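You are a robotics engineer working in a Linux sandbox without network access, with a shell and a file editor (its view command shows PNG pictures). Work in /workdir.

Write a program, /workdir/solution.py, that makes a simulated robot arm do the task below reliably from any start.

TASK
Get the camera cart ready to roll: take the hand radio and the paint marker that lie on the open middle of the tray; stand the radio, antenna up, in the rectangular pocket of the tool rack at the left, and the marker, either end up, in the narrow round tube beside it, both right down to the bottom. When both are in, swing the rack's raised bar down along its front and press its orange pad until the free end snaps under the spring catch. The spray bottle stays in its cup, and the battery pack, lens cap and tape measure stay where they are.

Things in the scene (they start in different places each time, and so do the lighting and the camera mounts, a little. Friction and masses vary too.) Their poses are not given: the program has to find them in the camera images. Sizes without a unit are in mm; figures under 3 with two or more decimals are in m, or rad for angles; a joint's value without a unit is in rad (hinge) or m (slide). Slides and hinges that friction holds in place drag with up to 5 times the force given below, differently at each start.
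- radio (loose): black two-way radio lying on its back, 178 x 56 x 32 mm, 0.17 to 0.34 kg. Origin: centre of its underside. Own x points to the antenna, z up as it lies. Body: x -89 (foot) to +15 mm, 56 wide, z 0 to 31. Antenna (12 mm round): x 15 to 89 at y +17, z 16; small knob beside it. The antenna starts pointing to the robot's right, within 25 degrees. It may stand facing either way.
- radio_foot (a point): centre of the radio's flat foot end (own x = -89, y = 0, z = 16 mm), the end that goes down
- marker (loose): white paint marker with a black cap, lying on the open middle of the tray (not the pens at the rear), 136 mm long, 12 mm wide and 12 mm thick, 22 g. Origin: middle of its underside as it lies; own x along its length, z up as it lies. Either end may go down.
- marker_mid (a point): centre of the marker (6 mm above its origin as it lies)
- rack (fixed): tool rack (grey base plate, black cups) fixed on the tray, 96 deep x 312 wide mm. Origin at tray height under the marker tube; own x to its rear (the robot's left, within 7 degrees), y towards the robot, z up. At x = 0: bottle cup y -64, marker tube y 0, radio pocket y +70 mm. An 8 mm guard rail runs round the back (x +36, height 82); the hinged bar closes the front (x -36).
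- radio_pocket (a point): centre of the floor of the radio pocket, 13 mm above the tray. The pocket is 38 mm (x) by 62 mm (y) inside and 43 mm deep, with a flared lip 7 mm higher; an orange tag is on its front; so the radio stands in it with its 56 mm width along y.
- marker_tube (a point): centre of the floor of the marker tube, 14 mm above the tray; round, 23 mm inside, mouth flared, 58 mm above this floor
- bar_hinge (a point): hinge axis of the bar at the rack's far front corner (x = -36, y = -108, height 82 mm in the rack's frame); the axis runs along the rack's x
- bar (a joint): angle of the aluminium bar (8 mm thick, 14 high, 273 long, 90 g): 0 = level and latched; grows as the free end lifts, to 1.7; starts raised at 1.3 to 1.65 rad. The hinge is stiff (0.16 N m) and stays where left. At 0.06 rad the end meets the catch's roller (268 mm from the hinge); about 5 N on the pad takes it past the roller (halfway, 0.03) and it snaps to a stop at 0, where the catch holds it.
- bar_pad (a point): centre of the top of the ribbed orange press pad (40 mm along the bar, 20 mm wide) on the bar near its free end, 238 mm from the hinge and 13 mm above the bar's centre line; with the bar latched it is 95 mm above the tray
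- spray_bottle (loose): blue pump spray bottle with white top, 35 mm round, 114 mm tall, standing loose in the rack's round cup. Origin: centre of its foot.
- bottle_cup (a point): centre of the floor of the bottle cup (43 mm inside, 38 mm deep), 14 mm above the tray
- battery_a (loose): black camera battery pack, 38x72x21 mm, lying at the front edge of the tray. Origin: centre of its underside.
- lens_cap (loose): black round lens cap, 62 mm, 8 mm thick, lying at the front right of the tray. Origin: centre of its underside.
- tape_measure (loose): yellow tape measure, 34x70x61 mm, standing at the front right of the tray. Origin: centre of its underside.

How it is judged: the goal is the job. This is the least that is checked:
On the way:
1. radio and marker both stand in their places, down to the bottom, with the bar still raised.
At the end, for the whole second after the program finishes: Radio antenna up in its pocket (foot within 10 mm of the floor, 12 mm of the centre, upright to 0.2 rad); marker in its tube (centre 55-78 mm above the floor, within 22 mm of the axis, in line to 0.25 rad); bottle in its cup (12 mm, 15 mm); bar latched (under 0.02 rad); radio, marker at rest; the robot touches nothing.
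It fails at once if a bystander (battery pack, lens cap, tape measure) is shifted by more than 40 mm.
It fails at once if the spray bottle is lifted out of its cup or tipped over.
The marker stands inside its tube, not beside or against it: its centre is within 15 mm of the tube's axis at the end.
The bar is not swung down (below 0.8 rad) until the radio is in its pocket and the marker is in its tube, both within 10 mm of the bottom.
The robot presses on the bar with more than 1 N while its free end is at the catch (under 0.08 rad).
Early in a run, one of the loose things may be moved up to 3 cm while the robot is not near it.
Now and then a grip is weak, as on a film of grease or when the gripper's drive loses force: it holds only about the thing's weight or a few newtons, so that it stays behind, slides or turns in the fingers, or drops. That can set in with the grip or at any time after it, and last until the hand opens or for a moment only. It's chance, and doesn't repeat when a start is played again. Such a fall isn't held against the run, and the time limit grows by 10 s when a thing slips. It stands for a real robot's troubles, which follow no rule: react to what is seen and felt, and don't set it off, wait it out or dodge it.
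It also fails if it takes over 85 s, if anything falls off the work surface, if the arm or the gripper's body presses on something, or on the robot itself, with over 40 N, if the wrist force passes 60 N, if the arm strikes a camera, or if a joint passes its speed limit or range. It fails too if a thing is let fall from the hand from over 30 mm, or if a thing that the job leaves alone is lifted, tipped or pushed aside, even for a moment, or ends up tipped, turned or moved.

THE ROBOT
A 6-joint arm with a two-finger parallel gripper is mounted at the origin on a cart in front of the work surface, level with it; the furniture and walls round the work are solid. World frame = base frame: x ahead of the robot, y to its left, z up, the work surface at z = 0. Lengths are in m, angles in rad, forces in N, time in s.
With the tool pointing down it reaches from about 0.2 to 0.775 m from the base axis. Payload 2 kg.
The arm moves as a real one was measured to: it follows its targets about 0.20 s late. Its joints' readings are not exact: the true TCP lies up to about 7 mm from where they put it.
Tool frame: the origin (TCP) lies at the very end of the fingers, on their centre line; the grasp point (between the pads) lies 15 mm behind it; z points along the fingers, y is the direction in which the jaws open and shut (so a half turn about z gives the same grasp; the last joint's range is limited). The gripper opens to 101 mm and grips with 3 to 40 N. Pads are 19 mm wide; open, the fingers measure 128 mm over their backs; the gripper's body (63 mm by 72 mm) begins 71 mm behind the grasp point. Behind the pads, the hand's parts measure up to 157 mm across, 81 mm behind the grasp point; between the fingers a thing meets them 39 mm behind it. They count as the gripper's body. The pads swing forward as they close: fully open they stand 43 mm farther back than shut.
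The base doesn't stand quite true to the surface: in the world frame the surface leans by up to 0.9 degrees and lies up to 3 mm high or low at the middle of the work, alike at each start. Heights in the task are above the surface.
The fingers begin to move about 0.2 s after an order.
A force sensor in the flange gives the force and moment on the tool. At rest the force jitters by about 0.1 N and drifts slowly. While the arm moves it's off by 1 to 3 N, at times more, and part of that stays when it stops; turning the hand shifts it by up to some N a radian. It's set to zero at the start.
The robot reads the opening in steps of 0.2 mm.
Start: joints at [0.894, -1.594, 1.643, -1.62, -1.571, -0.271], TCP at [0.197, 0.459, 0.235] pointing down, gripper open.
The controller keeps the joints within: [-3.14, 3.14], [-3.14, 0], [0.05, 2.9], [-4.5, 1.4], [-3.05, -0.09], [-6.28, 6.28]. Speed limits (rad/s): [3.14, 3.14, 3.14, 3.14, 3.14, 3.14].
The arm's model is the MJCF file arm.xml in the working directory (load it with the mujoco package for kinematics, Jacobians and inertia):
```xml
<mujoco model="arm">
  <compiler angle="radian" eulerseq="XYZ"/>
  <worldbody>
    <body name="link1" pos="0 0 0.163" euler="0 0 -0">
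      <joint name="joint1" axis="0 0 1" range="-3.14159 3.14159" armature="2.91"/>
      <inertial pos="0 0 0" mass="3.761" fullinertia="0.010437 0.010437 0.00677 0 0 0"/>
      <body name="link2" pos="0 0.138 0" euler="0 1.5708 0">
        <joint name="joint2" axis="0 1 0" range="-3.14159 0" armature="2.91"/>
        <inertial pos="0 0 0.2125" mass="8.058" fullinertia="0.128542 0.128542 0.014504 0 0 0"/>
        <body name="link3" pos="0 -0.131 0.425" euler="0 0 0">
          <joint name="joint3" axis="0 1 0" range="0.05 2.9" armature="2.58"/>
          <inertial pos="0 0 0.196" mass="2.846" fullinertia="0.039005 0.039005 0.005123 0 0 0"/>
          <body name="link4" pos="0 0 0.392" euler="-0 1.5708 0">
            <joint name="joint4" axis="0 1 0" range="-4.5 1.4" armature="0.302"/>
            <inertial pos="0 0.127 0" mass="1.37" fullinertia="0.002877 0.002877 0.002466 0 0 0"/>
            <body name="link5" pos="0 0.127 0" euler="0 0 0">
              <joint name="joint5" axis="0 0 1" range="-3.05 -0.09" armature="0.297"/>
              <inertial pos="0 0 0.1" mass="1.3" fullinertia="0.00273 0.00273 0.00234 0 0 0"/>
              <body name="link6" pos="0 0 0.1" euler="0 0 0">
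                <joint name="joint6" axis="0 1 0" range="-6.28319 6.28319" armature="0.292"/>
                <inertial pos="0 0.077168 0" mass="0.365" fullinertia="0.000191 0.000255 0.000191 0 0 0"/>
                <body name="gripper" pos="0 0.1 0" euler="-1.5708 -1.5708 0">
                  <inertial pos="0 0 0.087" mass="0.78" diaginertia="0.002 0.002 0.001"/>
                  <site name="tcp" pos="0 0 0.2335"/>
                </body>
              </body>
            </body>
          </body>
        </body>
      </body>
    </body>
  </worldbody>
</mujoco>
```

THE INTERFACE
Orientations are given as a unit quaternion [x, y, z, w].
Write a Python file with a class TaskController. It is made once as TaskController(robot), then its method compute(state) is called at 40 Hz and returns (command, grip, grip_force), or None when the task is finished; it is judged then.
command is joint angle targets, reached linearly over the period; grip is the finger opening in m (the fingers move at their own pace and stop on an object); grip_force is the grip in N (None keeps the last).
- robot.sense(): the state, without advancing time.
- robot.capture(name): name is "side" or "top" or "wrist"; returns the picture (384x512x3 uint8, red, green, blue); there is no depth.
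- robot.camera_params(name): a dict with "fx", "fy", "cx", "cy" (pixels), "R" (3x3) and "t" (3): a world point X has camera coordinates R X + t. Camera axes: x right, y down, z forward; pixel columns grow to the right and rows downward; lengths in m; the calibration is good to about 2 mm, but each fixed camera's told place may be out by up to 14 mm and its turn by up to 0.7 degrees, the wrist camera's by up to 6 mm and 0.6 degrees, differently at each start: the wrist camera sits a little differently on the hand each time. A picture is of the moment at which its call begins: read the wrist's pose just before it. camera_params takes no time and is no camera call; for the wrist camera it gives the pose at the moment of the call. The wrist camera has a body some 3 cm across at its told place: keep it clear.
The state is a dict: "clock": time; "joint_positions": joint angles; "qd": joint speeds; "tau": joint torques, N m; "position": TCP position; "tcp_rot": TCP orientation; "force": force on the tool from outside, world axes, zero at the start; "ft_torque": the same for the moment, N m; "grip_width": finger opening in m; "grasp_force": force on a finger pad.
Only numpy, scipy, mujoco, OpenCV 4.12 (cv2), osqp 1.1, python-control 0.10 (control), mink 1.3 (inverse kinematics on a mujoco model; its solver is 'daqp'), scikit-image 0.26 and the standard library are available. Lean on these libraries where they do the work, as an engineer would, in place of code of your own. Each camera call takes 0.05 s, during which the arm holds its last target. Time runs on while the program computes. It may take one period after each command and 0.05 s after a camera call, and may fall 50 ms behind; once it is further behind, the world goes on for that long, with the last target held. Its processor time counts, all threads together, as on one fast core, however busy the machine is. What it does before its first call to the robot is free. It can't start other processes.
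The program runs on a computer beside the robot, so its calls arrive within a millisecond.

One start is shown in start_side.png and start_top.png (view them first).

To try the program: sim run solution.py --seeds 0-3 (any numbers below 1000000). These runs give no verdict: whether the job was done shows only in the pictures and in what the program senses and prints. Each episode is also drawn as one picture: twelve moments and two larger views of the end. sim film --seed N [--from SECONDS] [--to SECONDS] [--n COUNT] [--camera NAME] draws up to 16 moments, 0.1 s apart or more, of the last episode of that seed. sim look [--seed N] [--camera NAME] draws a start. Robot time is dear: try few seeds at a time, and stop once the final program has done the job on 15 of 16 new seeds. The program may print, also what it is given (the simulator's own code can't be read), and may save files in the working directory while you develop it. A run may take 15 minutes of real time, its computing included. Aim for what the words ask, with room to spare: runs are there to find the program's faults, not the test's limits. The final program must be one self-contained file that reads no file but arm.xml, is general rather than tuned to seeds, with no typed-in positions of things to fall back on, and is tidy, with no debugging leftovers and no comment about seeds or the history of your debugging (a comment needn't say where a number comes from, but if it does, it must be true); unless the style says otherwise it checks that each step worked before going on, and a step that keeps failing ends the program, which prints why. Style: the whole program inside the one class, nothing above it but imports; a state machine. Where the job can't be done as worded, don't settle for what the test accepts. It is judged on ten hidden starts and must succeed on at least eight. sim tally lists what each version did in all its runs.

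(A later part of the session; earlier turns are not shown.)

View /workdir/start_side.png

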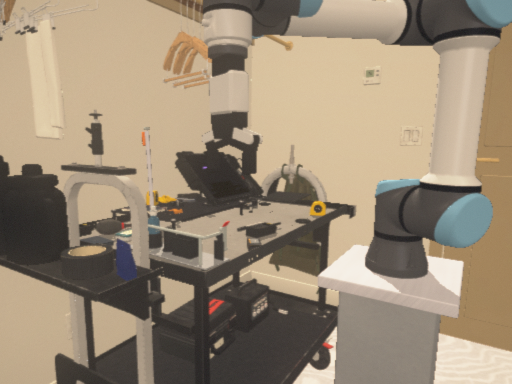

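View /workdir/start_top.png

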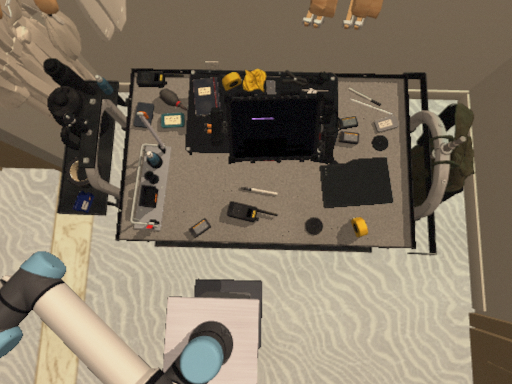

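```bash
cd /workdir; cat solution.py | head -560
```

```bash
cd /workdir; cat solution.py | tail -n +561; cat dev/fn.sh
```

View /workdir/pics/film_39_7.png

```text
import itertools
from collections import Counter
from types import SimpleNamespace

import cv2
import mink
import mujoco
import numpy as np
from scipy.ndimage import convolve1d
from scipy.optimize import least_squares
from scipy.spatial.transform import Rotation


class TaskController:
    """Stands the radio and the marker in the tool rack, then latches the rack's bar.

    A lying thing is gripped with the hand leaning 45 degrees along it, so half a turn of
    the last joint stands it upright. Poses come from fitting the outlines of convex
    models to edges in the wrist camera's pictures. Each state is a generator that yields
    once per control period and returns the name of the next state.

    Poses are 4x4 matrices in metres; model dimensions are written in millimetres.
    """

    DT = 0.025
    LEAD = 0.12                 # share of the arm's lag that is fed forward, s
    JOINT_SPEED = 2.2           # rad/s
    GRIP_FORCE = 40.0
    BUMP_FORCE = 25.0           # a free move is broken off at this force
    TRIES = 4                   # failures of one state, for one thing, that end the program
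    LEAN = np.pi / 4
    PAD_HALF = 0.0095
    OPEN = 0.101
    # The part of the work surface that is searched, and the hand's limits over it.
    AREA_X = (0.33, 0.62)
    AREA_Y = (-0.38, 0.30)
    MIDDLE = (0.48, -0.10)
    SAFE_HEIGHT = 0.21
    HAND_X_MAX = 0.606          # beyond this the cart's monitor overhangs the tray
    BAR_LEAN = np.radians(55)
    BAR_MAX = 1.7
    PAD_RADIUS = 0.238
    PAD_HEIGHT = 0.013

    class Trouble(Exception):
        """A step did not work; `resume` names the state that deals with it."""

        def __init__(self, reason, resume):
            super().__init__(reason)
            self.resume = resume

    def __init__(self, robot):
        cv2.setNumThreads(1)
        self.config = mink.Configuration(mujoco.MjModel.from_xml_path("arm.xml"))
        self.tcp_task = mink.FrameTask("tcp", "site", position_cost=1.0, orientation_cost=0.5)
        self.joint_range = self.config.model.jnt_range
        self.build_models()
        self.robot = robot
        self.state = None
        self.q = None
        self.grip = self.OPEN
        self.grip_force = self.GRIP_FORCE
        self.mount = np.eye(4)      # correction of the wrist camera's told pose
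        self.rack = None
        self.todo = [self.radio, self.marker]
        self.item = self.radio
        self.grasp = None           # planned pose of the tool in the thing's frame
        self.span = 0.0             # the thing's size between the pads
        self.leaning = True         # False for a pinch from above
        self.held = None            # pose of the gripped thing in the tool frame
        self.first_held = None      # that pose at the moment of gripping ...
        self.first_seen = None      # ... and as the camera saw it then
        self.mind_grip = True       # whether a slack grip breaks off a move
        self.aimed = False          # whether this grip has brought the thing over its place
        self.contact = None         # tool pose at the latest contact that was felt
        self.bar_angle = self.BAR_MAX
        self.machine = self.run()

    def compute(self, state):
        self.state = state
        if self.q is None:
            self.q = np.array(state["joint_positions"])
        try:
            next(self.machine)
        except StopIteration:
            return None
        return self.q, self.grip, self.grip_force

    def run(self):
        failures = Counter()
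        name = "survey"
        while name != "done":
            try:
                name = yield from getattr(self, "state_" + name)()
            except self.Trouble as trouble:
                print(f"{self.state['clock']:.1f} s, {name}: {trouble}")
                failures[name, self.item.name] += 1
                if trouble.resume is None or failures[name, self.item.name] >= self.TRIES:
                    print(f"Stopped in step '{name}': {trouble}")
                    return
                name = trouble.resume
        print("Done: radio and marker are in the rack and the bar is latched.")

    # ------------------------------------------------------------------ states

    def state_survey(self):
        """Finds the rack, and calibrates the wrist camera on the fingertips."""
        top = self.look("top")
        tabs = [self.on_plane(top, uv, 0.107) for uv in self.blobs(top, -7, 5, 5)]
        tabs = [p for p in tabs if self.AREA_X[0] - 0.05 < p[0] < self.MIDDLE[0] and 0 < p[1] < 0.35]
        if not tabs:
            raise self.Trouble("the rack's red catch is not in the top picture", "survey")
        tab = min(tabs, key=lambda p: p[0])
        self.grip = 0.05
        stand = self.hand_pose((tab[0] + 0.12, tab[1] - 0.13, 0.14), np.pi / 2, self.LEAN)
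        via = self.hand_pose((tab[0] - 0.04, tab[1] - 0.02, 0.22), np.pi / 2, self.LEAN / 2)
        yield from self.move([via, stand] if self.tool()[0, 3] < via[0, 3] else [stand], 0.45)
        view = self.look()
        self.calibrate(view)
        view = self.look()
        guess = self.guess_rack(view)
        found = self.fit(view, self.rack_shape, guess, (20, 20, 5), (10, 10, 100), reaches=(10, 5, 3, 2))
        if found.support < 0.6:
            raise self.Trouble("the rack does not match its model", "survey")
        self.rack = found.pose
        return "find"

    def state_find(self):
        """Looks over the tray for the thing in turn."""
        item = self.item
        way_out = [self.clear_of_rack(0.02)] if self.near_rack(0.12) else []
        for y in sorted((-0.20, -0.02, -0.30), key=lambda y: abs(y + 0.05 - item.last_y)):
            lookout = self.hand_pose((self.MIDDLE[0] - 0.02, y, self.SAFE_HEIGHT), np.pi / 2, 0.5)
            self.grip = self.OPEN
            yield from self.move(way_out + [lookout], 0.45)
            way_out = []
            found = self.search(self.look(), item)
            if found:
                item.pose = found.pose
                item.last_y = found.pose[1, 3]
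                return "approach"
        raise self.Trouble(f"the {item.name} is not to be seen on the tray", "find" if item.seat is None else "verify")

    def state_approach(self):
        """Brings the open hand over the thing and measures it again from close by."""
        item = self.item
        if not self.choose_leaning_grasp(item):
            if self.is_far_back(item):
                return "draw"
            self.choose_pinch(item)
        self.grip = self.span + 2 * item.gap
        ready = self.shift((0, 0, 0.02)) @ item.pose @ self.grasp @ self.shift((0, 0, -0.05))
        path = [ready]
        if self.is_standing(item.pose) and self.tool()[2, 3] > ready[2, 3] + 0.03:
            path.insert(0, ready @ self.shift((0, 0, (self.SAFE_HEIGHT - ready[2, 3]) / ready[2, 2])))
        yield from self.move(path, 0.35)
        item.pose = self.measure_again(item, 1.5)
        if self.is_standing(item.pose) and not self.choose_leaning_grasp(item):
            raise self.Trouble("the radio stands where the hand cannot get at it", None)
        return "grip"

    def state_grip(self):
        """Goes down round the thing, feeling for the tray if it lies flat, and closes the fingers."""
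        item = self.item
        goal = item.pose @ self.grasp
        flat = self.is_flat(item.pose)
        tray = (item.pose @ item.centre)[2] - item.centre[2]
        drop = self.lowest_fingertip(goal) - tray if flat else 0.0
        yield from self.move([self.shift((0, 0, 0.013 - drop)) @ goal], 0.15)
        touched = yield from self.feel(self.shift((0, 0, -drop - 0.007 * flat)) @ goal, 0.011, 3.0)
        error = self.lowest_fingertip(self.contact) - tray if touched else 0.0
        if touched and (error > 0.007 or not flat):
            item.gap = max(item.gap - 0.003, 0.004)
            yield from self.back_off()
            raise self.Trouble(f"the fingers met something beside the {item.name}", "find")
        item.pose = self.shift((0, 0, error)) @ item.pose
        yield from self.move([item.pose @ self.grasp], 0.05)
        try:
            item.pose = self.measure_again(item, 0.3 if touched else 2)
        except self.Trouble:
            yield from self.back_off()
            raise
        yield from self.move([item.pose @ self.grasp], 0.05)
        self.grip, self.grip_force = self.span - 0.010, self.GRIP_FORCE
        yield from self.fingers_still()
        if abs(self.state["grip_width"] - self.span + 0.002) > 0.003:
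            raise self.Trouble(f"the fingers missed the {item.name}", "withdraw")
        self.held = np.linalg.inv(self.tool()) @ item.pose
        self.held[1, 3] -= (self.held @ item.centre)[1]
        self.first_held, self.aimed = self.held, False
        self.first_seen = self.fit_in_hand(self.look(), self.held).pose
        return "lift" if self.leaning else "rearrange"

    def state_lift(self):
        """Lifts the thing a little and checks that it has come along."""
        yield from self.move([self.shift((0, 0, 0.025)) @ self.target()], 0.15, settle=False)
        yield from self.wait(0.15)
        self.check_hold(self.look())
        return "turn"

    def state_turn(self):
        """Stands the thing upright, low over the open tray."""
        item = self.item
        upright = self.seat_pose()
        upright[:3, 3] += np.r_[self.home_spot(item.home), item.home[2, 3] + 0.028] - (upright @ item.foot)[:3]
        goal = upright @ np.linalg.inv(self.held)
        raised = self.target()
        raised[0, 3] = min(raised[0, 3], goal[0, 3])
        raised[2, 3] = max(raised[2, 3], goal[2, 3] - 0.035)
        yield from self.move([raised, goal], 0.25, settle=False)
        yield from self.wait(0.25)
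        self.check_hold(self.look())
        return "carry"

    def state_carry(self):
        """Brings the thing over its place, rising only just before the rack."""
        item = self.item
        item.seat = self.seat_pose()
        before = self.shift(-self.rack[:3, 0] * 0.085)
        hover = self.over_seat(item.depth + 0.014)
        low = self.shift(-self.rack[:3, 0] * 0.04) @ before @ self.over_seat(0.017)
        yield from self.move([low, before @ hover, hover], 0.22, settle=False)
        return "aim"

    def state_aim(self):
        """Measures the rack and the thing in the hand in one picture."""
        self.aimed = True
        yield from self.settle()
        view = self.look()
        self.measure_rack(view, [(self.item.shape, view.tool @ self.held)])
        self.check_hold(view, at_rack=True)
        return "insert"

    def state_insert(self):
        """Lowers the thing until it touches the floor of its place, and lets go."""
        item = self.item
        aligned = self.over_seat(item.depth + 0.008)
        aligned[2, 3] = min(aligned[2, 3], self.target()[2, 3])
        yield from self.move([aligned], 0.05)
        blocked = yield from self.feel(self.over_seat(0.006), 0.035, 7.0, give=True)
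        if not blocked:
            yield from self.feel(self.shift((0, 0, -0.011)) @ self.target(), 0.010, 4.0, give=True)
        height = (np.linalg.inv(self.rack) @ self.tool() @ self.held @ item.foot)[2] - item.floor[2]
        if height > 0.020 and not self.is_seated(self.look(), item):
            yield from self.move([self.shift((0, 0, item.depth + 0.014 - height)) @ self.target()], 0.08)
            item.snags += 1
            raise self.Trouble(f"the {item.name} caught {height * 1000:.0f} mm above the floor",
                               "aim" if item.snags % 2 else "set_down")
        yield from self.let_go()
        return "verify"

    def state_verify(self):
        """Checks that everything put away so far stands at the bottom of its place."""
        lookout = self.rack @ self.hand_pose(self.item.floor + (-0.04, 0, 0.115), 0, self.LEAN, np.pi)
        self.grip = min(self.grip, self.span + 0.03)
        way_in = [] if self.near_rack(0.1) else [self.shift(-self.rack[:3, 0] * 0.1 + (0, 0, 0.06)) @ lookout]
        yield from self.move(way_in + [lookout], 0.25)
        view = self.look()
        if not self.is_seated(view, self.radio):
            self.todo = [self.radio] + [item for item in self.todo if item is not self.radio]
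            self.item = self.radio
            raise self.Trouble("the radio is not standing in its pocket", "find")
        if self.item is self.marker and not self.is_seated(view, self.marker):
            raise self.Trouble("the marker is not standing in its tube", "find")
        self.todo.remove(self.item)
        if not self.todo:
            return "swing"
        self.item = self.todo[0]
        return "find"

    def state_swing(self):
        """Pushes the bar down by its pad with the shut fingers, to just above the catch."""
        self.grip = 0.0
        start = self.bar_angle + 0.04
        aside = self.shift(-self.rack[:3, 0] * 0.06)
        yield from self.move([self.clear_of_rack(0.0), aside @ self.on_pad(start)], 0.35, settle=False)
        yield from self.move([self.on_pad(start)], 0.15)
        yield from self.move([self.on_pad(angle) for angle in np.linspace(start, 0.11, 24)], 0.15)
        return "press"

    def state_press(self):
        """Presses the bar past the roller, feels for the stop, and looks where the pad is."""
        stopped = yield from self.feel(self.on_pad(0.015), 0.015, 20.0)
        if not stopped:
            yield from self.feel(self.shift((0, 0, -0.009)) @ self.target(), 0.008, 7.0)
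        raised = self.shift((0, 0, 0.02)) @ self.target()
        yield from self.move([raised, raised @ self.shift((0, 0, -0.06))], 0.15)
        self.bar_angle = self.measure_bar(self.look())
        if self.bar_angle > 0.02:
            self.bar_angle = min(self.bar_angle + 0.1, self.BAR_MAX)
            raise self.Trouble("the bar is not latched", "swing")
        return "done"

    # ------------------------------------------------------------------ recovery states

    def state_set_down(self):
        """Puts a badly held thing back on the tray, so that it can be gripped afresh."""
        item = self.item
        self.mind_grip = False
        path = []
        if self.near_rack(0.07):
            path = [self.shift((0, 0, 0.03)) @ self.target(), self.clear_of_rack(0.03, 0.12)]
        rest = item.pose
        if path or self.tool()[2, 3] > (rest @ self.grasp)[2, 3] + 0.035:
            rest = yield from (self.lower_marker(path) if item is self.marker else self.lower_radio(path))
        yield from self.feel(self.shift((0, 0, -0.002)) @ rest @ np.linalg.inv(self.held), 0.016, 7.0)
        yield from self.let_go()
        yield from self.back_off()
        item.pose = rest
        return "approach"

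    def lower_radio(self, path):
        """Brings the radio down level, since it stands poorly on its foot; returns where it will lie."""
        rest = self.radio.pose
        if self.is_standing(rest):
            rest = self.radio.home if self.grasp[2, 2] < 0 else self.turned_over(self.radio.home)
        goal = rest @ np.linalg.inv(self.held)
        if self.roll_of(self.tool()) > self.roll_of(goal) + 0.5:
            path = path + [self.shift((0, 0, 0.085)) @ goal]
        yield from self.move(path + [self.shift((0, 0, 0.028)) @ goal], 0.22)
        return rest

    def lower_marker(self, path):
        """Brings the marker down level, however it has turned in the fingers; returns where it will lie."""
        rest = self.lying_pose(self.marker, *self.MIDDLE)
        goal = rest @ np.linalg.inv(self.held)
        yield from self.move(path + [self.shift((0, 0, 0.10)) @ goal], 0.22)
        if self.fit_in_hand(self.look(), self.first_seen).support > 0.5:
            yield from self.move([self.shift((0, 0, 0.015)) @ goal], 0.15)
        elif (yield from self.feel(self.shift((0, 0, 0.008)) @ goal, 0.022, 3.0)):
            # One end is on the tray: lightly held and drawn backwards, the marker lies down.
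            self.grip_force = 5.0
            back = self.shift((0, -1.3 * (self.contact[2, 3] - goal[2, 3]), 0))
            yield from self.move([self.shift((0, 0, 0.008)) @ back @ goal], 0.08)
            rest = back @ rest
        return rest

    def state_withdraw(self):
        """Takes the empty hand away from a thing that it has lost."""
        self.item.last_y = self.tool()[1, 3]
        at_rack = self.item.seat is not None and (self.aimed or self.near_rack(0.03))
        yield from self.let_go()
        yield from self.back_off()
        return "verify" if at_rack else "find"

    def state_draw(self):
        """Hooks the shut fingers behind a thing near the monitor and draws it towards the robot."""
        item = self.item
        self.count_move(item)
        centre = (item.pose @ item.centre)[:3]
        away = np.r_[item.pose[:2, 1], 0] * np.sign(item.pose[0, 1])
        edge = centre + away * item.hook[0] + (0, 0, item.hook[1] - item.centre[2])
        hooked = self.hand_pose(edge, np.arctan2(away[1], away[0]), 0.7) @ self.shift((self.PAD_HALF, 0, 0))
        above = self.shift((0, 0, 2 * item.centre[2] + 0.008 - item.hook[1])) @ hooked
        self.grip = 0.0
        yield from self.move([self.shift((0, 0, 0.04) - 0.05 * away) @ above, above], 0.3)
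        yield from self.feel(hooked, 0.018, 3.0)
        distance = (centre[0] - self.MIDDLE[0] - 0.035) / away[0] + 0.008
        yield from self.move([self.shift(-distance * away) @ self.target()], 0.05)
        yield from self.move([self.shift((0, 0, 0.06) + 0.008 * away) @ self.target()], 0.2, settle=False)
        return "find"

    def state_rearrange(self):
        """Moves a thing pinched from above to where the leaning grasp has room."""
        item = self.item
        self.mind_grip = False
        place = item.home if item.home is not None else self.lying_pose(item, *self.home_spot(item.pose))
        centre = (place @ item.centre)[:3]
        centre[2] = (item.pose @ item.centre)[2]
        yaw = np.angle(complex(*place[:2, 0]) / complex(*item.pose[:2, 0]))
        lifted = self.shift((0, 0, 0.026)) @ self.target()
        moved = self.shift(centre - (item.pose @ item.centre)[:3]) @ lifted
        pivot = self.shift(centre + (0, 0, 0.026))
        turned = pivot @ self.turn((0, 0, yaw)) @ np.linalg.inv(pivot) @ moved
        path = [lifted, moved, turned]
        if self.span < item.width:
            # A radio on its side is leaned towards the robot, so that it goes flat when let go.
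            axis = place[:3, 0] * -np.sign(place[1, 0])
            path.append(pivot @ self.turn(0.65 * axis) @ np.linalg.inv(pivot) @ turned)
        yield from self.move(path, 0.2)
        yield from self.feel(self.shift((0, 0, -0.032)) @ self.target(), 0.02, 5.0)
        yield from self.let_go()
        yield from self.back_off()
        item.last_y = centre[1]
        self.count_move(item)
        return "find"

    # ------------------------------------------------------------------ handling

    def choose_leaning_grasp(self, item):
        """Plans the leaning grasp, with the hand on the tray's side; False if there is no room."""
        self.span, self.leaning = item.width, True
        for side in (1, -1):
            self.grasp = self.leaning_grasp(item, side)
            goal = item.pose @ self.grasp
            if goal[2, 2] < -0.45 and goal[1, 2] > 0.45 and self.has_room(goal, item):
                if item.home is None:
                    on_back = item.pose[2, 2] > 0.8
                    item.home = item.pose if on_back else self.lying_pose(item, *self.home_spot(item.pose))
                return True
        return False

    def choose_pinch(self, item):
        """Plans a grasp from straight above, across the middle of a lying thing."""
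        flat = self.is_flat(item.pose)
        self.span, self.leaning = item.width if flat else 2 * item.centre[2], False
        tips = (item.pose @ item.centre)[:3] - (0, 0, item.centre[2] - item.pinch if flat else 0.002)
        for sign in () if self.is_standing(item.pose) else (-1, 1):
            heading = np.arctan2(sign * item.pose[1, 0], sign * item.pose[0, 0])
            goal = self.hand_pose(tips, heading, 0) @ self.shift((0, 0, self.setback(self.span)))
            if self.has_room(goal, item):
                self.grasp = np.linalg.inv(item.pose) @ goal
                return
        raise self.Trouble(f"there is no room to grip the {item.name} where it is", None)

    def is_far_back(self, item):
        """Whether the thing lies along the monitor's edge, behind the open middle."""
        x, y = (item.pose @ item.centre)[:2]
        return self.is_flat(item.pose) and abs(item.pose[1, 0]) > 0.7 and x > self.MIDDLE[0] + 0.05 and y < 0.05

    def leaning_grasp(self, item, side):
        """The fingers point at the foot, coming from the thing's top (side 1) or its back (-1)."""
        tips = self.shift(item.foot[:3] + (item.reach, 0, side * item.tip_height))
        hand = self.hand_pose((0, 0, 0), np.pi, self.LEAN)
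        if side < 0:
            hand = self.turn((np.pi, 0, 0)) @ hand
        return tips @ hand @ self.shift((0, 0, self.setback(item.width)))

    def has_room(self, goal, item):
        """Whether the open hand at this pose is clear of the rack and of what stands behind the work area."""
        opening = self.span + 2 * item.gap
        half, tip = 500 * opening, -1000 * self.setback(opening)
        points = self.apply(goal, np.vstack([
            self.box((-10, 10), (-half - 14, half + 14), (tip,)),
            self.box((-14, 14), (-half - 28, 0, half + 28), (tip - 37, tip - 53)),
            self.box((-36, 36), (-36, 0, 36), (-90, -150, -230, -330)),
            self.box((95,), (-30, 5), (-155, -190))]))
        x, y, z = points.T
        blocked = (y < 0.12) & (x > self.HAND_X_MAX + np.maximum(z - 0.12, 0))
        x, y, z = self.apply(np.linalg.inv(self.rack), points).T
        blocked |= (x > -0.052) & (z < 0.015)
        blocked |= (x > -0.03) & (z < 0.20)
        blocked |= (x > -0.052) & (((y > 0.14) & (z < 0.12)) | ((y < -0.02) & (z < 0.37)))
        return not blocked.any()

    def lowest_fingertip(self, tool):
        corners = self.box((-1000 * self.PAD_HALF, 1000 * self.PAD_HALF), (0,), (-1000 * self.setback(self.grip),))
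        return self.apply(tool, corners)[:, 2].min()

    @staticmethod
    def is_flat(pose):
        return abs(pose[2, 2]) > 0.8

    @staticmethod
    def is_standing(pose):
        return pose[2, 0] > 0.7

    def turned_over(self, pose):
        """The pose after half a turn about the thing's length."""
        centre = self.item.centre[:3]
        return pose @ self.shift(centre) @ self.turn((np.pi, 0, 0)) @ self.shift(-centre)

    def home_spot(self, pose):
        """The point of the open middle that is nearest to a thing with this pose."""
        return np.clip((pose @ self.item.centre)[:2], np.subtract(self.MIDDLE, (0.04, 0.09)),
                       np.add(self.MIDDLE, (0.04, 0.06)))

    def lying_pose(self, item, x, y):
        """The thing flat on the tray with its foot towards the rack."""
        tray = item.home[2, 3] if item.home is not None else self.rack[2, 3]
        return self.shift((x, y, tray)) @ self.turn((0, 0, -np.pi / 2)) @ self.shift((-item.centre[0], 0, 0))

    def seat_pose(self):
        """The held thing's pose at the bottom of its place, turned so that the hand leans out over the tray."""
        upright = self.turn((0, 0, 0 if self.grasp[2, 2] < 0 else np.pi)) @ self.turn((0, -np.pi / 2, 0))
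        return self.rack @ self.shift(self.item.floor) @ upright @ self.shift(-self.item.foot[:3])

    def over_seat(self, height):
        """The tool pose that holds the thing's foot this high over the floor of its place."""
        return self.shift(self.rack[:3, 2] * height) @ self.seat_pose() @ np.linalg.inv(self.held)

    def near_rack(self, distance):
        return (np.linalg.inv(self.rack) @ self.tool())[0, 3] > -distance

    def clear_of_rack(self, rise, distance=0.06):
        return self.shift(-self.rack[:3, 0] * distance + (0, 0, rise)) @ self.target()

    def on_pad(self, angle):
        """The tool pose at which the shut fingers' lower edge rests on the bar's pad."""
        along = self.PAD_RADIUS - 0.005 * np.sin(2 * min(angle, np.pi / 2))
        edge = self.bar_pose(angle) @ (0, along, self.PAD_HEIGHT + 0.013 * np.sin(angle), 1)
        return self.rack @ self.hand_pose(edge[:3], 0, self.BAR_LEAN, np.pi) @ self.shift((-self.PAD_HALF, 0, 0))

    def bar_pose(self, angle):
        return self.shift((-0.036, -0.108, 0.082)) @ self.turn((angle, 0, 0))

    def count_move(self, item):
        item.moves += 1
        if item.moves > self.TRIES:
            raise self.Trouble(f"the {item.name} will not lie where it can be gripped", None)

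    def let_go(self):
        self.held, self.mind_grip = None, True
        self.grip, self.grip_force = self.span + 0.016, self.GRIP_FORCE
        yield from self.fingers_still()

    def fingers_still(self):
        yield from self.wait(0.25)
        widths = []
        while len(widths) < 5 or (np.ptp(widths[-4:]) > 0.0003 and len(widths) < 60):
            widths.append(self.state["grip_width"])
            yield

    def back_off(self):
        yield from self.move([self.target() @ self.shift((0, 0, -0.06))], 0.2)

    def check_hold(self, view, at_rack=False):
        """Updates the thing's pose in the hand; a clear change means that the grip is weak.

        In front of the black rack little of the outline shows, so there the earlier pose is
        kept if it still fits. A thing that has only slid downwards can still be put in.
        """
        item = self.item
        scenery = [(self.rack_shape, self.rack)] if at_rack else []
        last_seen = self.held @ np.linalg.inv(self.first_held) @ self.first_seen
        if at_rack and self.fit_in_hand(view, last_seen, scenery, freedom=0.25).support > 0.6:
            return
        for slide in (0, 0.006, 0.012, 0.018, 0.024) if at_rack else (0,):
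            guess = self.first_seen @ self.shift((-slide, 0, 0))
            found = self.fit_in_hand(view, guess, scenery)
            if found.support > 0.4 and np.linalg.norm((found.pose - guess) @ item.foot) < 0.007:
                self.held = found.pose @ np.linalg.inv(self.first_seen) @ self.first_held
                return
        raise self.Trouble(f"the {item.name} has slipped in the fingers", "set_down")

    # ------------------------------------------------------------------ motion

    def wait(self, seconds):
        for _ in range(round(seconds / self.DT)):
            yield

    def move(self, poses, speed, settle=True):
        """Moves through the poses on straight lines, with rounded corners."""
        knots, times = [self.q], [0.0]
        last = self.target()
        for pose in poses:
            for step in self.between(last, pose):
                q = self.solve(step, knots[-1])
                span = max(np.linalg.norm(step[:3, 3] - last[:3, 3]) / speed,
                           np.abs(q - knots[-1]).max() / self.JOINT_SPEED, 1e-4)
                knots.append(q)
                times.append(times[-1] + span)
                last = step
        ramp = np.hanning(2 * int(4 + 16 * min(speed, times[-1] / 2, 0.35)) + 1)
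        margin = len(ramp) // 2 * self.DT
        clock = np.arange(-margin, times[-1] + margin + self.DT, self.DT)
        path = np.column_stack([np.interp(clock, times, joint) for joint in np.transpose(knots)])
        path = convolve1d(path, ramp / ramp.sum(), axis=0, mode="nearest")
        path += self.LEAD * np.gradient(path, self.DT, axis=0)
        limit = max(self.BUMP_FORCE, np.linalg.norm(self.state["force"]) + 12)
```

```text
        for tick, self.q in enumerate(path):
            yield
            self.watch_grip()
            if np.linalg.norm(self.state["force"]) > limit:
                yield from self.retrace(path[:tick + 1])
                resume = "set_down" if self.held is not None else "find" if self.todo else "swing"
                raise self.Trouble("the hand bumped into something", resume if self.rack is not None else None)
        self.q = knots[-1]
        if settle:
            yield from self.settle()

    def retrace(self, path):
        """Goes back a little along a path, from the point that the arm has reached."""
        reached = np.abs(path - self.state["joint_positions"]).max(axis=1).argmin()
        for self.q in np.repeat(path[max(reached - 10, 0):reached + 1][::-1], 2, axis=0):
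            yield
        yield from self.settle()

    def settle(self):
        for _ in range(24):
            yield
            self.watch_grip()
            if np.abs(self.state["joint_positions"] - self.q).max() < 0.001:
                return

    def watch_grip(self):
        """Breaks off when the fingers close on nothing, or go slack short of the rack."""
        if self.held is None:
            return
        if self.state["grip_width"] < self.span - 0.006:
            self.held = None
            raise self.Trouble(f"the {self.item.name} has slipped out of the fingers", "withdraw")
        if self.mind_grip and self.state["grasp_force"] < 0.25 * self.GRIP_FORCE and not self.near_rack(0.06):
            raise self.Trouble(f"the grip on the {self.item.name} has gone weak", "set_down")

    def feel(self, goal, speed, limit, give=False):
        """Moves slowly to the goal and returns True if a force against the motion stops it first.

        The hand then eases back from the pose of contact. With `give` it yields to forces
        across the motion.
        """
        start = self.target()
        way = goal[:3, 3] - start[:3, 3]
        length = np.linalg.norm(way)
        way /= length
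        zero = np.array(self.state["force"])
        pose, drift = goal.copy(), np.zeros(3)
        for tick in range(1, int(length / speed / self.DT) + 9):
            pose[:3, 3] = start[:3, 3] + way * min(tick * speed * self.DT, length) + drift
            self.q = self.solve(pose, self.q)
            yield
            force = self.state["force"] - zero
            if -force @ way > limit or np.linalg.norm(force) > 2.5 * limit:
                self.contact = self.tool()
                self.q = self.solve(self.shift(-0.001 * way) @ self.contact, self.q)
                yield from self.wait(0.2)
                return True
            self.watch_grip()
            across = force - (force @ way) * way
            excess = np.linalg.norm(across) - 2.0
            if give and excess > 0:
                drift += across / np.linalg.norm(across) * min(0.001 * excess, 0.008) * self.DT
        return False

    def between(self, start, goal):
        """Poses from start to goal; the roll about the fingers never unwinds past its seam."""
        rolls = [self.roll_of(start), self.roll_of(goal)]
        count = int(max(np.linalg.norm(goal[:3, 3] - start[:3, 3]) / 0.02, abs(rolls[1] - rolls[0]) / 0.3,
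                        np.linalg.norm(goal[:3, 2] - start[:3, 2]) / 0.1)) + 1
        for share in np.linspace(0, 1, count + 1)[1:]:
            blend = start + share * (goal - start)
            yield (self.shift(blend[:3, 3]) @ self.pointing(blend[:3, 2])
                   @ self.turn((0, 0, np.interp(share, (0, 1), rolls))))

    def pointing(self, direction):
        """The unrolled hand frame for a finger direction: jaws as near the world's x as can be."""
        z = direction / np.linalg.norm(direction)
        x = np.cross((1.0, 0, 0), z)
        x /= np.linalg.norm(x)
        frame = np.eye(4)
        frame[:3, :3] = np.column_stack([x, np.cross(z, x), z])
        return frame

    def roll_of(self, pose):
        x, y, _ = self.pointing(pose[:3, 2])[:3, :3].T @ pose[:3, 0]
        return (np.arctan2(y, x) + np.pi / 2) % (2 * np.pi) - np.pi / 2

    def solve(self, pose, seed):
        self.config.update(seed)
        self.tcp_task.set_target(mink.SE3.from_matrix(pose))
        for _ in range(20):
            step = mink.solve_ik(self.config, [self.tcp_task], 1.0, "daqp", damping=1e-6, limits=[])
            self.config.integrate_inplace(step, 1.0)
            if np.abs(step).max() < 0.003:
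                q = self.config.q
                if np.all(q > self.joint_range[:, 0] + 0.03) and np.all(q < self.joint_range[:, 1] - 0.03):
                    return q
        raise self.Trouble("a pose is out of the arm's reach", None)

    def target(self):
        """The commanded tool pose."""
        self.config.update(self.q)
        return self.config.get_transform_frame_to_world("tcp", "site").as_matrix()

    def tool(self, state=None):
        """The measured tool pose."""
        state = state or self.state
        return self.shift(state["position"]) @ self.turn(Rotation.from_quat(state["tcp_rot"]).as_rotvec())

    @staticmethod
    def setback(opening):
        """How far the fingertips stand behind the TCP: they swing on links 55.8 mm long."""
        link, shut = 0.0558, 0.004
        return np.sqrt(link ** 2 - shut ** 2) - np.sqrt(link ** 2 - (shut + opening / 2) ** 2)

    # ------------------------------------------------------------------ perception

    def look(self, camera="wrist"):
        state = self.robot.sense()
        params = self.robot.camera_params(camera)
        picture = self.robot.capture(camera)
        told = np.eye(4)
        told[:3, :3], told[:3, 3] = params["R"], params["t"]
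        rgb = picture.astype(np.float32)
        view = SimpleNamespace(
            picture=picture, grey=cv2.transform(rgb, np.full((1, 3), 1 / 3)), warmth=rgb[..., 0] - rgb[..., 2],
            focal=np.array([params["fx"], params["fy"]]), centre=np.array([params["cx"], params["cy"]]),
            from_world=self.mount @ told if camera == "wrist" else told,
            tool=self.tool(state), width=state["grip_width"], hidden=np.zeros(picture.shape[:2], np.uint8))
        if camera == "wrist":
            view.hidden[296:] = 1
            self.paint(view, view.hidden, self.finger_shape(view.width), view.tool)
        return view

    def calibrate(self, view):
        """Corrects the wrist camera's pose so that the fingertips appear where they are."""
        camera = np.linalg.inv(view.from_world)
        hidden = np.zeros_like(view.hidden)
        hidden[296:] = 1
        found = self.fit(view, self.finger_shape(view.width), view.tool, (4, 4, 4), (6, 6, 6), about=camera,
                         reaches=(14, 8, 4, 2), hidden=hidden)
        if found.support < 0.6:
            raise self.Trouble("the fingertips do not match their model", "survey")
        self.mount = view.from_world @ found.pose @ np.linalg.inv(view.tool) @ camera @ self.mount

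    def blobs(self, view, low, high, area):
        """Centres of the saturated patches with a hue from low to high (red is 0)."""
        hue, saturation, value = cv2.split(cv2.cvtColor(view.picture, cv2.COLOR_RGB2HSV))
        hue = (hue.astype(int) + 90) % 180 - 90
        mask = (hue >= low) & (hue <= high) & (saturation > 150) & (value > 45)
        _, _, stats, centres = cv2.connectedComponentsWithStats(mask.astype(np.uint8))
        return [c for c, s in zip(centres[1:], stats[1:]) if s[cv2.CC_STAT_AREA] >= area]

    def guess_rack(self, view):
        """The rack's pose from the catch's red tab and the pocket's orange tag."""
        tab, tag = (part.points.mean(axis=0) for part in self.rack_shape[-2:])
        pairs = itertools.product([self.on_plane(view, uv, tab[2]) for uv in self.blobs(view, -7, 5, 60)],
                                  [self.on_plane(view, uv, tag[2]) for uv in self.blobs(view, 6, 18, 40)])
        for red, orange in pairs:
            seen, known = (red - orange)[:2], (tab - tag)[:2]
            yaw = np.angle(complex(*seen) / complex(*known))
            if abs(np.linalg.norm(seen) - np.linalg.norm(known)) < 0.015 and abs(yaw - np.pi / 2) < 0.3:
                return self.shift((red + orange) / 2) @ self.turn((0, 0, yaw)) @ self.shift(-(tab + tag) / 2)
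        raise self.Trouble("the rack's tag and catch are not in the wrist picture", "survey")

    def measure_rack(self, view, scenery):
        scenery = scenery + [(i.shape, i.pose) for i in (self.radio, self.marker) if i not in self.todo]
        found = self.fit(view, self.rack_shape, self.rack, (3, 3, 3), (6, 6, 8), scenery=scenery)
        if found.support < 0.5:
            raise self.Trouble("the rack does not match its model", None)
        self.rack = found.pose

    def measure_again(self, item, height_error):
        """Fits the thing where it was last seen; a standing radio may be facing either way."""
        view = self.look()
        guesses = [item.pose]
        if self.is_standing(item.pose):
            guesses.append(self.turned_over(item.pose))
        for reaches in ((10, 5, 3, 2), (24, 14, 8, 4, 2)):
            found = max((self.fit_resting(view, item, guess, height_error, reaches) for guess in guesses),
                        key=lambda f: f.support)
            if found.support > 0.55:
                return found.pose
        raise self.Trouble(f"the {item.name} is not where it was", "find")

    def fit_resting(self, view, item, guess, height_error, reaches):
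        """Fits a thing that rests on the tray; `height_error` is in mm."""
        tilt = 5 if self.is_flat(guess) else 50
        return self.fit(view, item.shape, guess, (10, 10, height_error), (tilt, tilt, 120),
                        about=self.shift((guess @ item.centre)[:3]), reaches=reaches)

    def fit_in_hand(self, view, held, scenery=(), freedom=1.0):
        """Fits the gripped thing, which can slide and turn only in the plane of the pads."""
        pads = self.shift((0, 0, -self.setback(view.width) - self.item.pivot))
        found = self.fit(view, self.item.shape, view.tool @ held, (2 * freedom, 1, 2 * freedom), (8, 40 * freedom, 8),
                         about=view.tool @ pads, scenery=scenery)
        found.pose = np.linalg.inv(view.tool) @ found.pose
        return found

    def is_seated(self, view, item):
        return self.radio_seated(view) if item is self.radio else self.marker_seated(view)

    def radio_seated(self, view):
        radio = self.radio
        middle = self.rack @ self.shift(radio.floor + (0, 0, radio.depth / 2))
        for lean in ((0, 0), (0, 0.08), (0, -0.08), (0.08, 0), (-0.08, 0)):
            guess = middle @ self.turn((*lean, 0)) @ np.linalg.inv(middle) @ radio.seat
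            found = self.fit(view, radio.shape, guess, (2, 2, 4), (30, 30, 20), about=middle,
                             scenery=[(self.rack_shape, self.rack)], reaches=(6, 3, 2))
            if found.support > 0.4 and np.linalg.norm((found.pose - radio.seat) @ radio.foot) < 0.009:
                radio.pose = found.pose
                return True
        return False

    def marker_seated(self, view):
        """Whether the white barrel shows inside the black tube's mouth, and not across its front."""
        def brightness(points):
            return cv2.remap(view.grey, np.float32(self.project(view, self.rack, points))[None], None, cv2.INTER_LINEAR)

        wall = brightness(self.box((-14,), range(-8, 9, 2), range(25, 55, 4)))
        mouth = brightness(self.rod(2, (0, 0), (69, 3), (69, 6), (69, 9)))
        white = 1.5 * np.percentile(wall, 25) + 25
        return np.mean(mouth > white) > 0.2 and np.mean(wall > white) < 0.15

    def measure_bar(self, view):
        """The angle at which the bar's orange pad is seen; the largest there is if it is not."""
        angles = np.arange(-0.02, self.BAR_MAX, 0.002)
        track = np.array([self.bar_pose(a) @ (0, self.PAD_RADIUS, self.PAD_HEIGHT - 0.002, 1) for a in angles])
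        track = self.project(view, self.rack, track[:, :3])
        best = (10.0, self.BAR_MAX)
        for uv in self.blobs(view, 6, 18, 250):
            gaps = np.linalg.norm(track - uv, axis=1)
            best = min(best, (gaps.min(), angles[gaps.argmin()]))
        return best[1]

    def search(self, view, item):
        """Finds a thing at rest on the tray by matching its silhouette, then fitting its outline."""
        level = np.log(cv2.pyrDown(view.grey) + 5)
        level[view.hidden[::2, ::2] > 0] = np.median(level[20:110, 80:180])
        # Contrast with the surroundings, so that a thing is found in shadow too.
        maps = {"dark": np.clip((cv2.morphologyEx(level, cv2.MORPH_BLACKHAT, np.ones((37, 37))) - 0.3) / 0.7, 0, 1.5),
                "light": np.minimum(cv2.morphologyEx(level, cv2.MORPH_TOPHAT, np.ones((7, 7))) / 0.3, 1.5)}
        spots = [spot for spot in itertools.product(np.linspace(self.AREA_X[0] + 0.05, self.AREA_X[1] - 0.05, 3),
                                                    np.arange(self.AREA_Y[0] + 0.05, self.AREA_Y[1], 0.1))
                 if self.in_picture(view, (*spot, 0))]
        around = np.linspace(0, 2 * np.pi, item.headings, endpoint=False)
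        usual = sorted(around, key=np.sin)[:item.headings // 5]     # headings towards the robot's right
        best = SimpleNamespace(support=0.0)
        for rests, coarse, fine in ((item.rests[:1], usual, usual), (item.rests, around[::item.stride], around)):
            matches = []
            for rest in rests:
                rough = [m for spot in spots for m in self.best_matches(view, maps, item, rest, spot, coarse, 24)[:1]]
                for _, pose in sorted(rough, key=lambda m: -m[0])[:2]:
                    matches += self.best_matches(view, maps, item, rest, (pose @ item.centre)[:2], fine, 6)[:2]
            for _, guess in sorted(matches, key=lambda m: -m[0])[:4 + len(rests)]:
                best = max(best, self.fit_resting(view, item, guess, 3, (8, 5, 3, 2)), key=lambda f: f.support)
                if best.support > 0.88:
                    return best
        return best if best.support > 0.75 else None

    def best_matches(self, view, maps, item, rest, spot, yaws, window):
        """Plausible poses near a spot on the tray, each with its score, the best first."""
        poses = [self.shift((*spot, 0)) @ self.turn((0, 0, yaw)) @ rest for yaw in yaws]
        matches = [self.match_silhouette(view, maps, item, pose, window) for pose in poses]
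        return sorted((match for match in matches if match[0] > 0.35 and self.in_area(match[1] @ item.centre)),
                      key=lambda match: -match[0])

    def in_picture(self, view, point):
        u, v = self.project(view, np.eye(4), np.array([point]))[0]
        return 0 < u < 512 and -20 < v < 300

    def in_area(self, point):
        return self.AREA_X[0] + 0.015 < point[0] < self.AREA_X[1] and self.AREA_Y[0] < point[1] < self.AREA_Y[1]

    def match_silhouette(self, view, maps, item, pose, window, rim=2):
        """Slides the silhouette about, at half resolution; returns the best score and its pose."""
        outlines = [(p.kind, self.project(view, pose, p.points) / 2) for p in item.sketch]
        everything = np.vstack([uv for _, uv in outlines])
        low = np.floor(everything.min(axis=0)).astype(int) - rim - 1
        size = np.ceil(everything.max(axis=0)).astype(int) + rim + 2 - low
        masks = {kind: np.zeros(size[::-1], np.uint8) for kind, _ in outlines}
        for kind, uv in outlines:
            cv2.fillConvexPoly(masks[kind], cv2.convexHull(np.int32((uv - low) * 8)), 1, shift=3)
        outside = sum(masks.values()) == 0
        scores = []
        for kind, mask in masks.items():
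            ring = cv2.dilate(mask, np.ones((2 * rim + 1,) * 2, np.uint8)) * outside
            kernel = np.float32(mask / mask.sum() - ring / ring.sum())
            patch = cv2.warpAffine(maps[kind], np.c_[np.eye(2), window - low], tuple(size + 2 * window),
                                   flags=cv2.INTER_NEAREST)
            scores.append(cv2.matchTemplate(patch, kernel, cv2.TM_CCORR))
        _, score, _, place = cv2.minMaxLoc(np.min(scores, axis=0))
        centre = (pose @ item.centre)[:3]
        uv = self.project(view, np.eye(4), centre[None])[0] + 2 * (np.array(place) - window)
        return score, self.shift(self.on_plane(view, uv, centre[2]) - centre) @ pose

    def fit(self, view, shape, pose, slide, twist, about=None, reaches=(8, 4, 2), scenery=(), hidden=None):
        """Adjusts a pose until the shape's outline lies on the picture's edges.

        `slide` (mm) and `twist` (mrad) are the expected errors along and round the axes of
        the frame `about`. The result's `support` is the share of the outline that was matched,
        or of its short ends or its coloured parts if that is less.
        """
        about = pose if about is None else about
        local = np.linalg.inv(about) @ pose
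        spread = np.r_[slide, twist] / 1000
        hidden = (view.hidden if hidden is None else hidden).copy()
        for other in scenery:
            self.paint(view, hidden, *other)

        def moved(x):
            return about @ self.shift(x[:3] * spread[:3]) @ self.turn(x[3:] * spread[3:]) @ local

        def misses(x):
            return np.einsum("ij,ij->i", self.project(view, moved(x), edges.points) - edges.pixels, edges.normals)

        def residuals(x):
            miss, scale = misses(x), reach / 4
            return np.r_[x, 0.5 * edges.weights * np.sign(miss) * np.sqrt(np.log1p((miss / scale) ** 2))]

        x = np.zeros(6)
        for reach in reaches:
            edges = self.find_edges(view, shape, moved(x), reach, hidden)
            if edges is None or edges.seen.sum() < 12:
                return SimpleNamespace(pose=pose, support=0.0)
            x = least_squares(residuals, x, method="lm", max_nfev=50, xtol=1e-3, ftol=1e-4).x
        lengthwise = np.linalg.eigh(edges.normals.T @ edges.normals)[1][:, 0]
        groups = (np.ones_like(edges.seen), edges.coloured, np.abs(edges.normals @ lengthwise) > 0.7)
        matched = edges.seen & (np.abs(misses(x)) < 2.0)
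        return SimpleNamespace(pose=moved(x), support=min((matched[g].sum() + 1) / (g.sum() + 1) for g in groups))

    def find_edges(self, view, shape, pose, reach, hidden):
        """Looks across the shape's visible outline for steps of brightness or colour."""
        eye = np.linalg.inv(view.from_world @ pose)[:3, 3]
        parts = [p for p in shape
                 if p.facing is None or (eye - p.points[0]) @ p.facing > 0.45 * np.linalg.norm(eye - p.points[0])]
        pixels = [self.project(view, pose, p.points) for p in parts]
        hulls = [cv2.convexHull(np.float32(uv), returnPoints=False)[:, 0] for uv in pixels]
        ranges = [np.linalg.norm(p.points.mean(axis=0) - eye) for p in parts]
        found = []
        for i, part in enumerate(parts):
            if part.kind == "blind":
                continue
            mask = hidden.copy()
            for j, other in enumerate(parts):
                if j != i and "colour" not in (part.kind, other.kind) and (
                        other.kind in (part.kind, "blind") or ranges[j] < ranges[i]):
                    cv2.fillConvexPoly(mask, np.int32(np.round(pixels[j][hulls[j]])), 1)
            points, normals = self.sample_outline(part.points[hulls[i]], pixels[i][hulls[i]])
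            uv = self.project(view, pose, points)
            clear = ~self.across(mask, uv, normals, np.array([1.5, 3.5]), cv2.BORDER_CONSTANT).any(axis=1)
            if not clear.any():
                continue
            points, uv, normals = points[clear], uv[clear], normals[clear]
            offsets, contrast = self.best_steps(view, part.kind, uv, normals, reach)
            seen = contrast > 0.15
            found.append(dict(points=points, pixels=uv + offsets[:, None] * normals, normals=normals, seen=seen,
                              weights=np.clip(contrast, 0.3, 1.0) * seen,
                              coloured=np.full(len(seen), part.kind == "colour")))
        if not found:
            return None
        return SimpleNamespace(**{key: np.concatenate([f[key] for f in found]) for key in found[0]})

    @staticmethod
    def sample_outline(corners, pixels, spacing=2.0):
        """Evenly spaced model points along a convex outline, with their outward picture normals."""
        sides = np.roll(pixels, -1, axis=0) - pixels
        lengths = np.linalg.norm(sides, axis=1) + 1e-9
        starts = np.r_[0, np.cumsum(lengths)]
        places = np.linspace(0, starts[-1], int(np.clip(starts[-1] / spacing, 4, 400)) + 2)[1:-1]
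        side = np.searchsorted(starts, places) - 1
        share = ((places - starts[side]) / lengths[side])[:, None]
        points = corners[side] + share * (np.roll(corners, -1, axis=0) - corners)[side]
        return points, sides[side, ::-1] * (1, -1) / lengths[side, None]

    def best_steps(self, view, kind, uv, normals, reach):
        """Offset and contrast of the clearest step of the expected sign along each normal."""
        offsets = np.arange(-reach - 2, reach + 3)
        profile = self.across(view.warmth if kind == "colour" else view.grey, uv, normals, offsets)
        slope = (profile[:, 2:] - profile[:, :-2]) * (1 if kind == "dark" else -1)
        before, here, after = slope[:, :-2], slope[:, 1:-1], slope[:, 2:]
        floor = {"dark": profile[:, :-4], "light": profile[:, 4:], "colour": 50}[kind]
        contrast = here / (floor + 15) * ((here >= before) & (here > after))
        best = np.argmax(contrast * np.exp(-0.5 * (offsets[2:-2] / reach) ** 2), axis=1)
        rows = np.arange(len(best))
        fraction = 0.5 * (before - after)[rows, best] / np.minimum((before - 2 * here + after)[rows, best], -1e-6)
        return offsets[2:-2][best] + np.clip(fraction, -1, 1), contrast[rows, best]

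    @staticmethod
    def across(image, uv, normals, offsets, border=cv2.BORDER_REPLICATE):
        grid = np.float32(uv[:, None] + offsets[None, :, None] * normals[:, None])
        return cv2.remap(image, grid, None, cv2.INTER_LINEAR, borderMode=border, borderValue=1)

    def paint(self, view, mask, shape, pose):
        for part in shape:
            cv2.fillConvexPoly(mask, cv2.convexHull(np.int32(np.round(self.project(view, pose, part.points)))), 1)

    def project(self, view, pose, points):
        seen = self.apply(view.from_world @ pose, points)
        return seen[:, :2] / np.maximum(seen[:, 2:], 0.01) * view.focal + view.centre

    @staticmethod
    def on_plane(view, uv, height):
        """The world point at the given height that a pixel shows."""
        camera = np.linalg.inv(view.from_world)
        ray = camera[:3, :3] @ np.r_[(uv - view.centre) / view.focal, 1]
        return camera[:3, 3] + ray * (height - camera[2, 3]) / ray[2]

    # ------------------------------------------------------------------ models

    def build_models(self):
        """Each shape is a list of convex parts: dark, light, coloured, or blind (only hiding others)."""
        part, box, rod = self.part, self.box, self.rod
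        self.rack_shape = [
            part("dark", box((-21.9, 21.9), (36.3, 103.7), (11.4, 56))),
            part("dark", box((-21.9, 21.9), (36.3, 103.7), (56,)), box((-25.3, 25.3), (32.7, 107.3), (63,))),
            part("dark", rod(2, (0, 0), (11.4, 18.9), (14, 18.9))),
            part("dark", rod(2, (0, 0), (11.4, 14.3), (66, 14.3))),
            part("dark", rod(2, (0, 0), (66, 14.3), (72, 17.9))),
            part("dark", rod(2, (0, -64), (11.4, 24.3), (52, 24.3))),
            part("blind", rod(2, (0, -64), (40, 22), (128, 22))),
            part("colour", box((-44.7, -26.9), (171.4,), (100.5,)), box((-44.7, -26.9), (183.2,), (113.2,))),
            part("colour", box((-22.3,), (54.8, 85.2), (24.4, 38))),
        ]
        rounding = np.array([d for d in itertools.product((-1, 0, 1), repeat=3) if any(d)], float)
        rounding /= np.linalg.norm(rounding, axis=1, keepdims=True)
        face = box((-82.3, 7.1), (-20.4, 20.4), (25.6,))[:, None] + 0.0067 * rounding
        back = box((-83.7, 9.7), (-22.7, 22.7), (5.3,))[:, None] + 0.0053 * rounding
        quarter = np.pi / 2
        progress = dict(pose=None, home=None, seat=None, last_y=self.MIDDLE[1], snags=0, moves=0)
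        self.radio = SimpleNamespace(
            name="radio",
            foot=np.array([-0.089, 0, 0.016, 1]),       # the end that goes down
            centre=np.array([-0.037, 0, 0.016, 1]),
            floor=np.array([0, 0.070, 0.013]),          # of its place, in the rack's frame
            depth=0.050,                                # of its place, lip included
            width=0.055,
            gap=0.009,                                  # left on each side by the open fingers
            reach=0.065,                                # leaning grasp: fingertips from the foot ...
            tip_height=-0.005,                          # ... and above the centre line
            pivot=0.012,                                # middle of the grip, behind the fingertips
            pinch=0.004,                                # pinch: fingertips above the tray
            hook=(0.048, 0.015),                        # drawing: finger edge behind the centre, and its height
            headings=25, stride=2,                      # headings searched, and the step of the first pass
            shape=[part("dark", *face, *back),
                   part("dark", rod(0, (17, 16), (15, 5.9), (89, 4.2))),
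                   part("blind", rod(0, (-14, 16), (15, 8), (28, 8))),
                   part("colour", box((0.7, 9.5), (-12.5, 12.1), (31.6,)), facing=(0, 0, 1))],
            sketch=[part("dark", box((-88, 14), (-26, 26), (3, 29))), part("dark", box((15, 89), (13, 21), (12, 20)))],
            # On its back, on its slanted foot, on its face, on either side.
            rests=[self.shift((0, 0, height)) @ self.turn(axis) @ self.shift((0.037, 0, -0.016))
                   for height, axis in ((0.016, (0, 0, 0)), (0.052, (0, -quarter - 0.12, 0)), (0.0156, (np.pi, 0, 0)),
                                        (0.028, (quarter, 0, 0)), (0.028, (-quarter, 0, 0)))],
            **progress)
        self.marker = SimpleNamespace(
            name="marker", foot=np.array([-0.068, 0, 0.006, 1]), centre=np.array([0, 0, 0.006, 1]),
            floor=np.array([0, 0, 0.014]), depth=0.058, width=0.011, gap=0.009, reach=0.076, tip_height=0.0024,
            pivot=0.004, pinch=0.002, hook=(0.021, -0.005), headings=45, stride=1,
            shape=[part("dark", rod(0, (0, 6), (-68, 5.3), (-66.5, 6.1), (-29.3, 6.1))),
                   part("light", rod(0, (0, 6), (-29.3, 5.2), (67.2, 5.0)))],
            sketch=[part("dark", box((-68, -29), (-4, 4), (6,))), part("light", box((-27, 68), (-3, 3), (6,)))],
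            rests=[np.eye(4)], **progress)

    def finger_shape(self, opening):
        half, tip = 500 * opening + 0.25, -1000 * self.setback(opening)
        shape = []
        for side in (-1, 1):
            finger = self.box((-9.3, 9.3), (side * half, side * (half + 12.7)), (tip, tip - 30))
            knuckle = self.box((-14, 14), (side * (half + 1), side * (half + 31)), (tip - 26, tip - 45))
            root = self.box((-14, 14), (side * 3, side * 32), (-100,))
            shape += [self.part("dark", finger), self.part("blind", knuckle, root)]
        return shape

    @staticmethod
    def part(kind, *points, facing=None):
        return SimpleNamespace(kind=kind, points=np.vstack(points), facing=facing)

    @staticmethod
    def box(xs, ys, zs):
        return np.array(list(itertools.product(xs, ys, zs))) / 1000

    @staticmethod
    def rod(axis, centre, *rings):
        """Points on circles round a line along a coordinate axis; a ring is (place, radius)."""
        angles = np.linspace(0, 2 * np.pi, 24, endpoint=False)
        circle = np.column_stack([np.cos(angles), np.sin(angles)])
        return np.vstack([np.insert(centre + radius * circle, axis, place, axis=1) for place, radius in rings]) / 1000

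    # ------------------------------------------------------------------ geometry

    @staticmethod
    def shift(offset):
        pose = np.eye(4)
        pose[:3, 3] = offset
        return pose

    @staticmethod
    def turn(rotation_vector):
        pose = np.eye(4)
        pose[:3, :3] = cv2.Rodrigues(np.array(rotation_vector, float))[0]
        return pose

    @staticmethod
    def apply(pose, points):
        return points @ pose[:3, :3].T + pose[:3, 3]

    def hand_pose(self, position, heading, lean, roll=0.0):
        """The fingers point down, leaning towards the heading; at no roll the camera is on top."""
        return (self.shift(position) @ self.turn((0, 0, heading)) @ self.turn((0, -lean, 0))
                @ self.turn((np.pi, 0, 0)) @ self.turn((0, 0, roll)))
inj () 
{ 
    ( cat inj.txt;
    echo "PLAN=$2" ) > inj_.txt;
    sh go.sh $1 dev/inj_.txt
}
awk_(){ (cat inj.txt inj2.txt; echo "PLAN=$3"; echo "AWK=$2") > inj_.txt; sh go.sh $1 dev/inj_.txt; }
```

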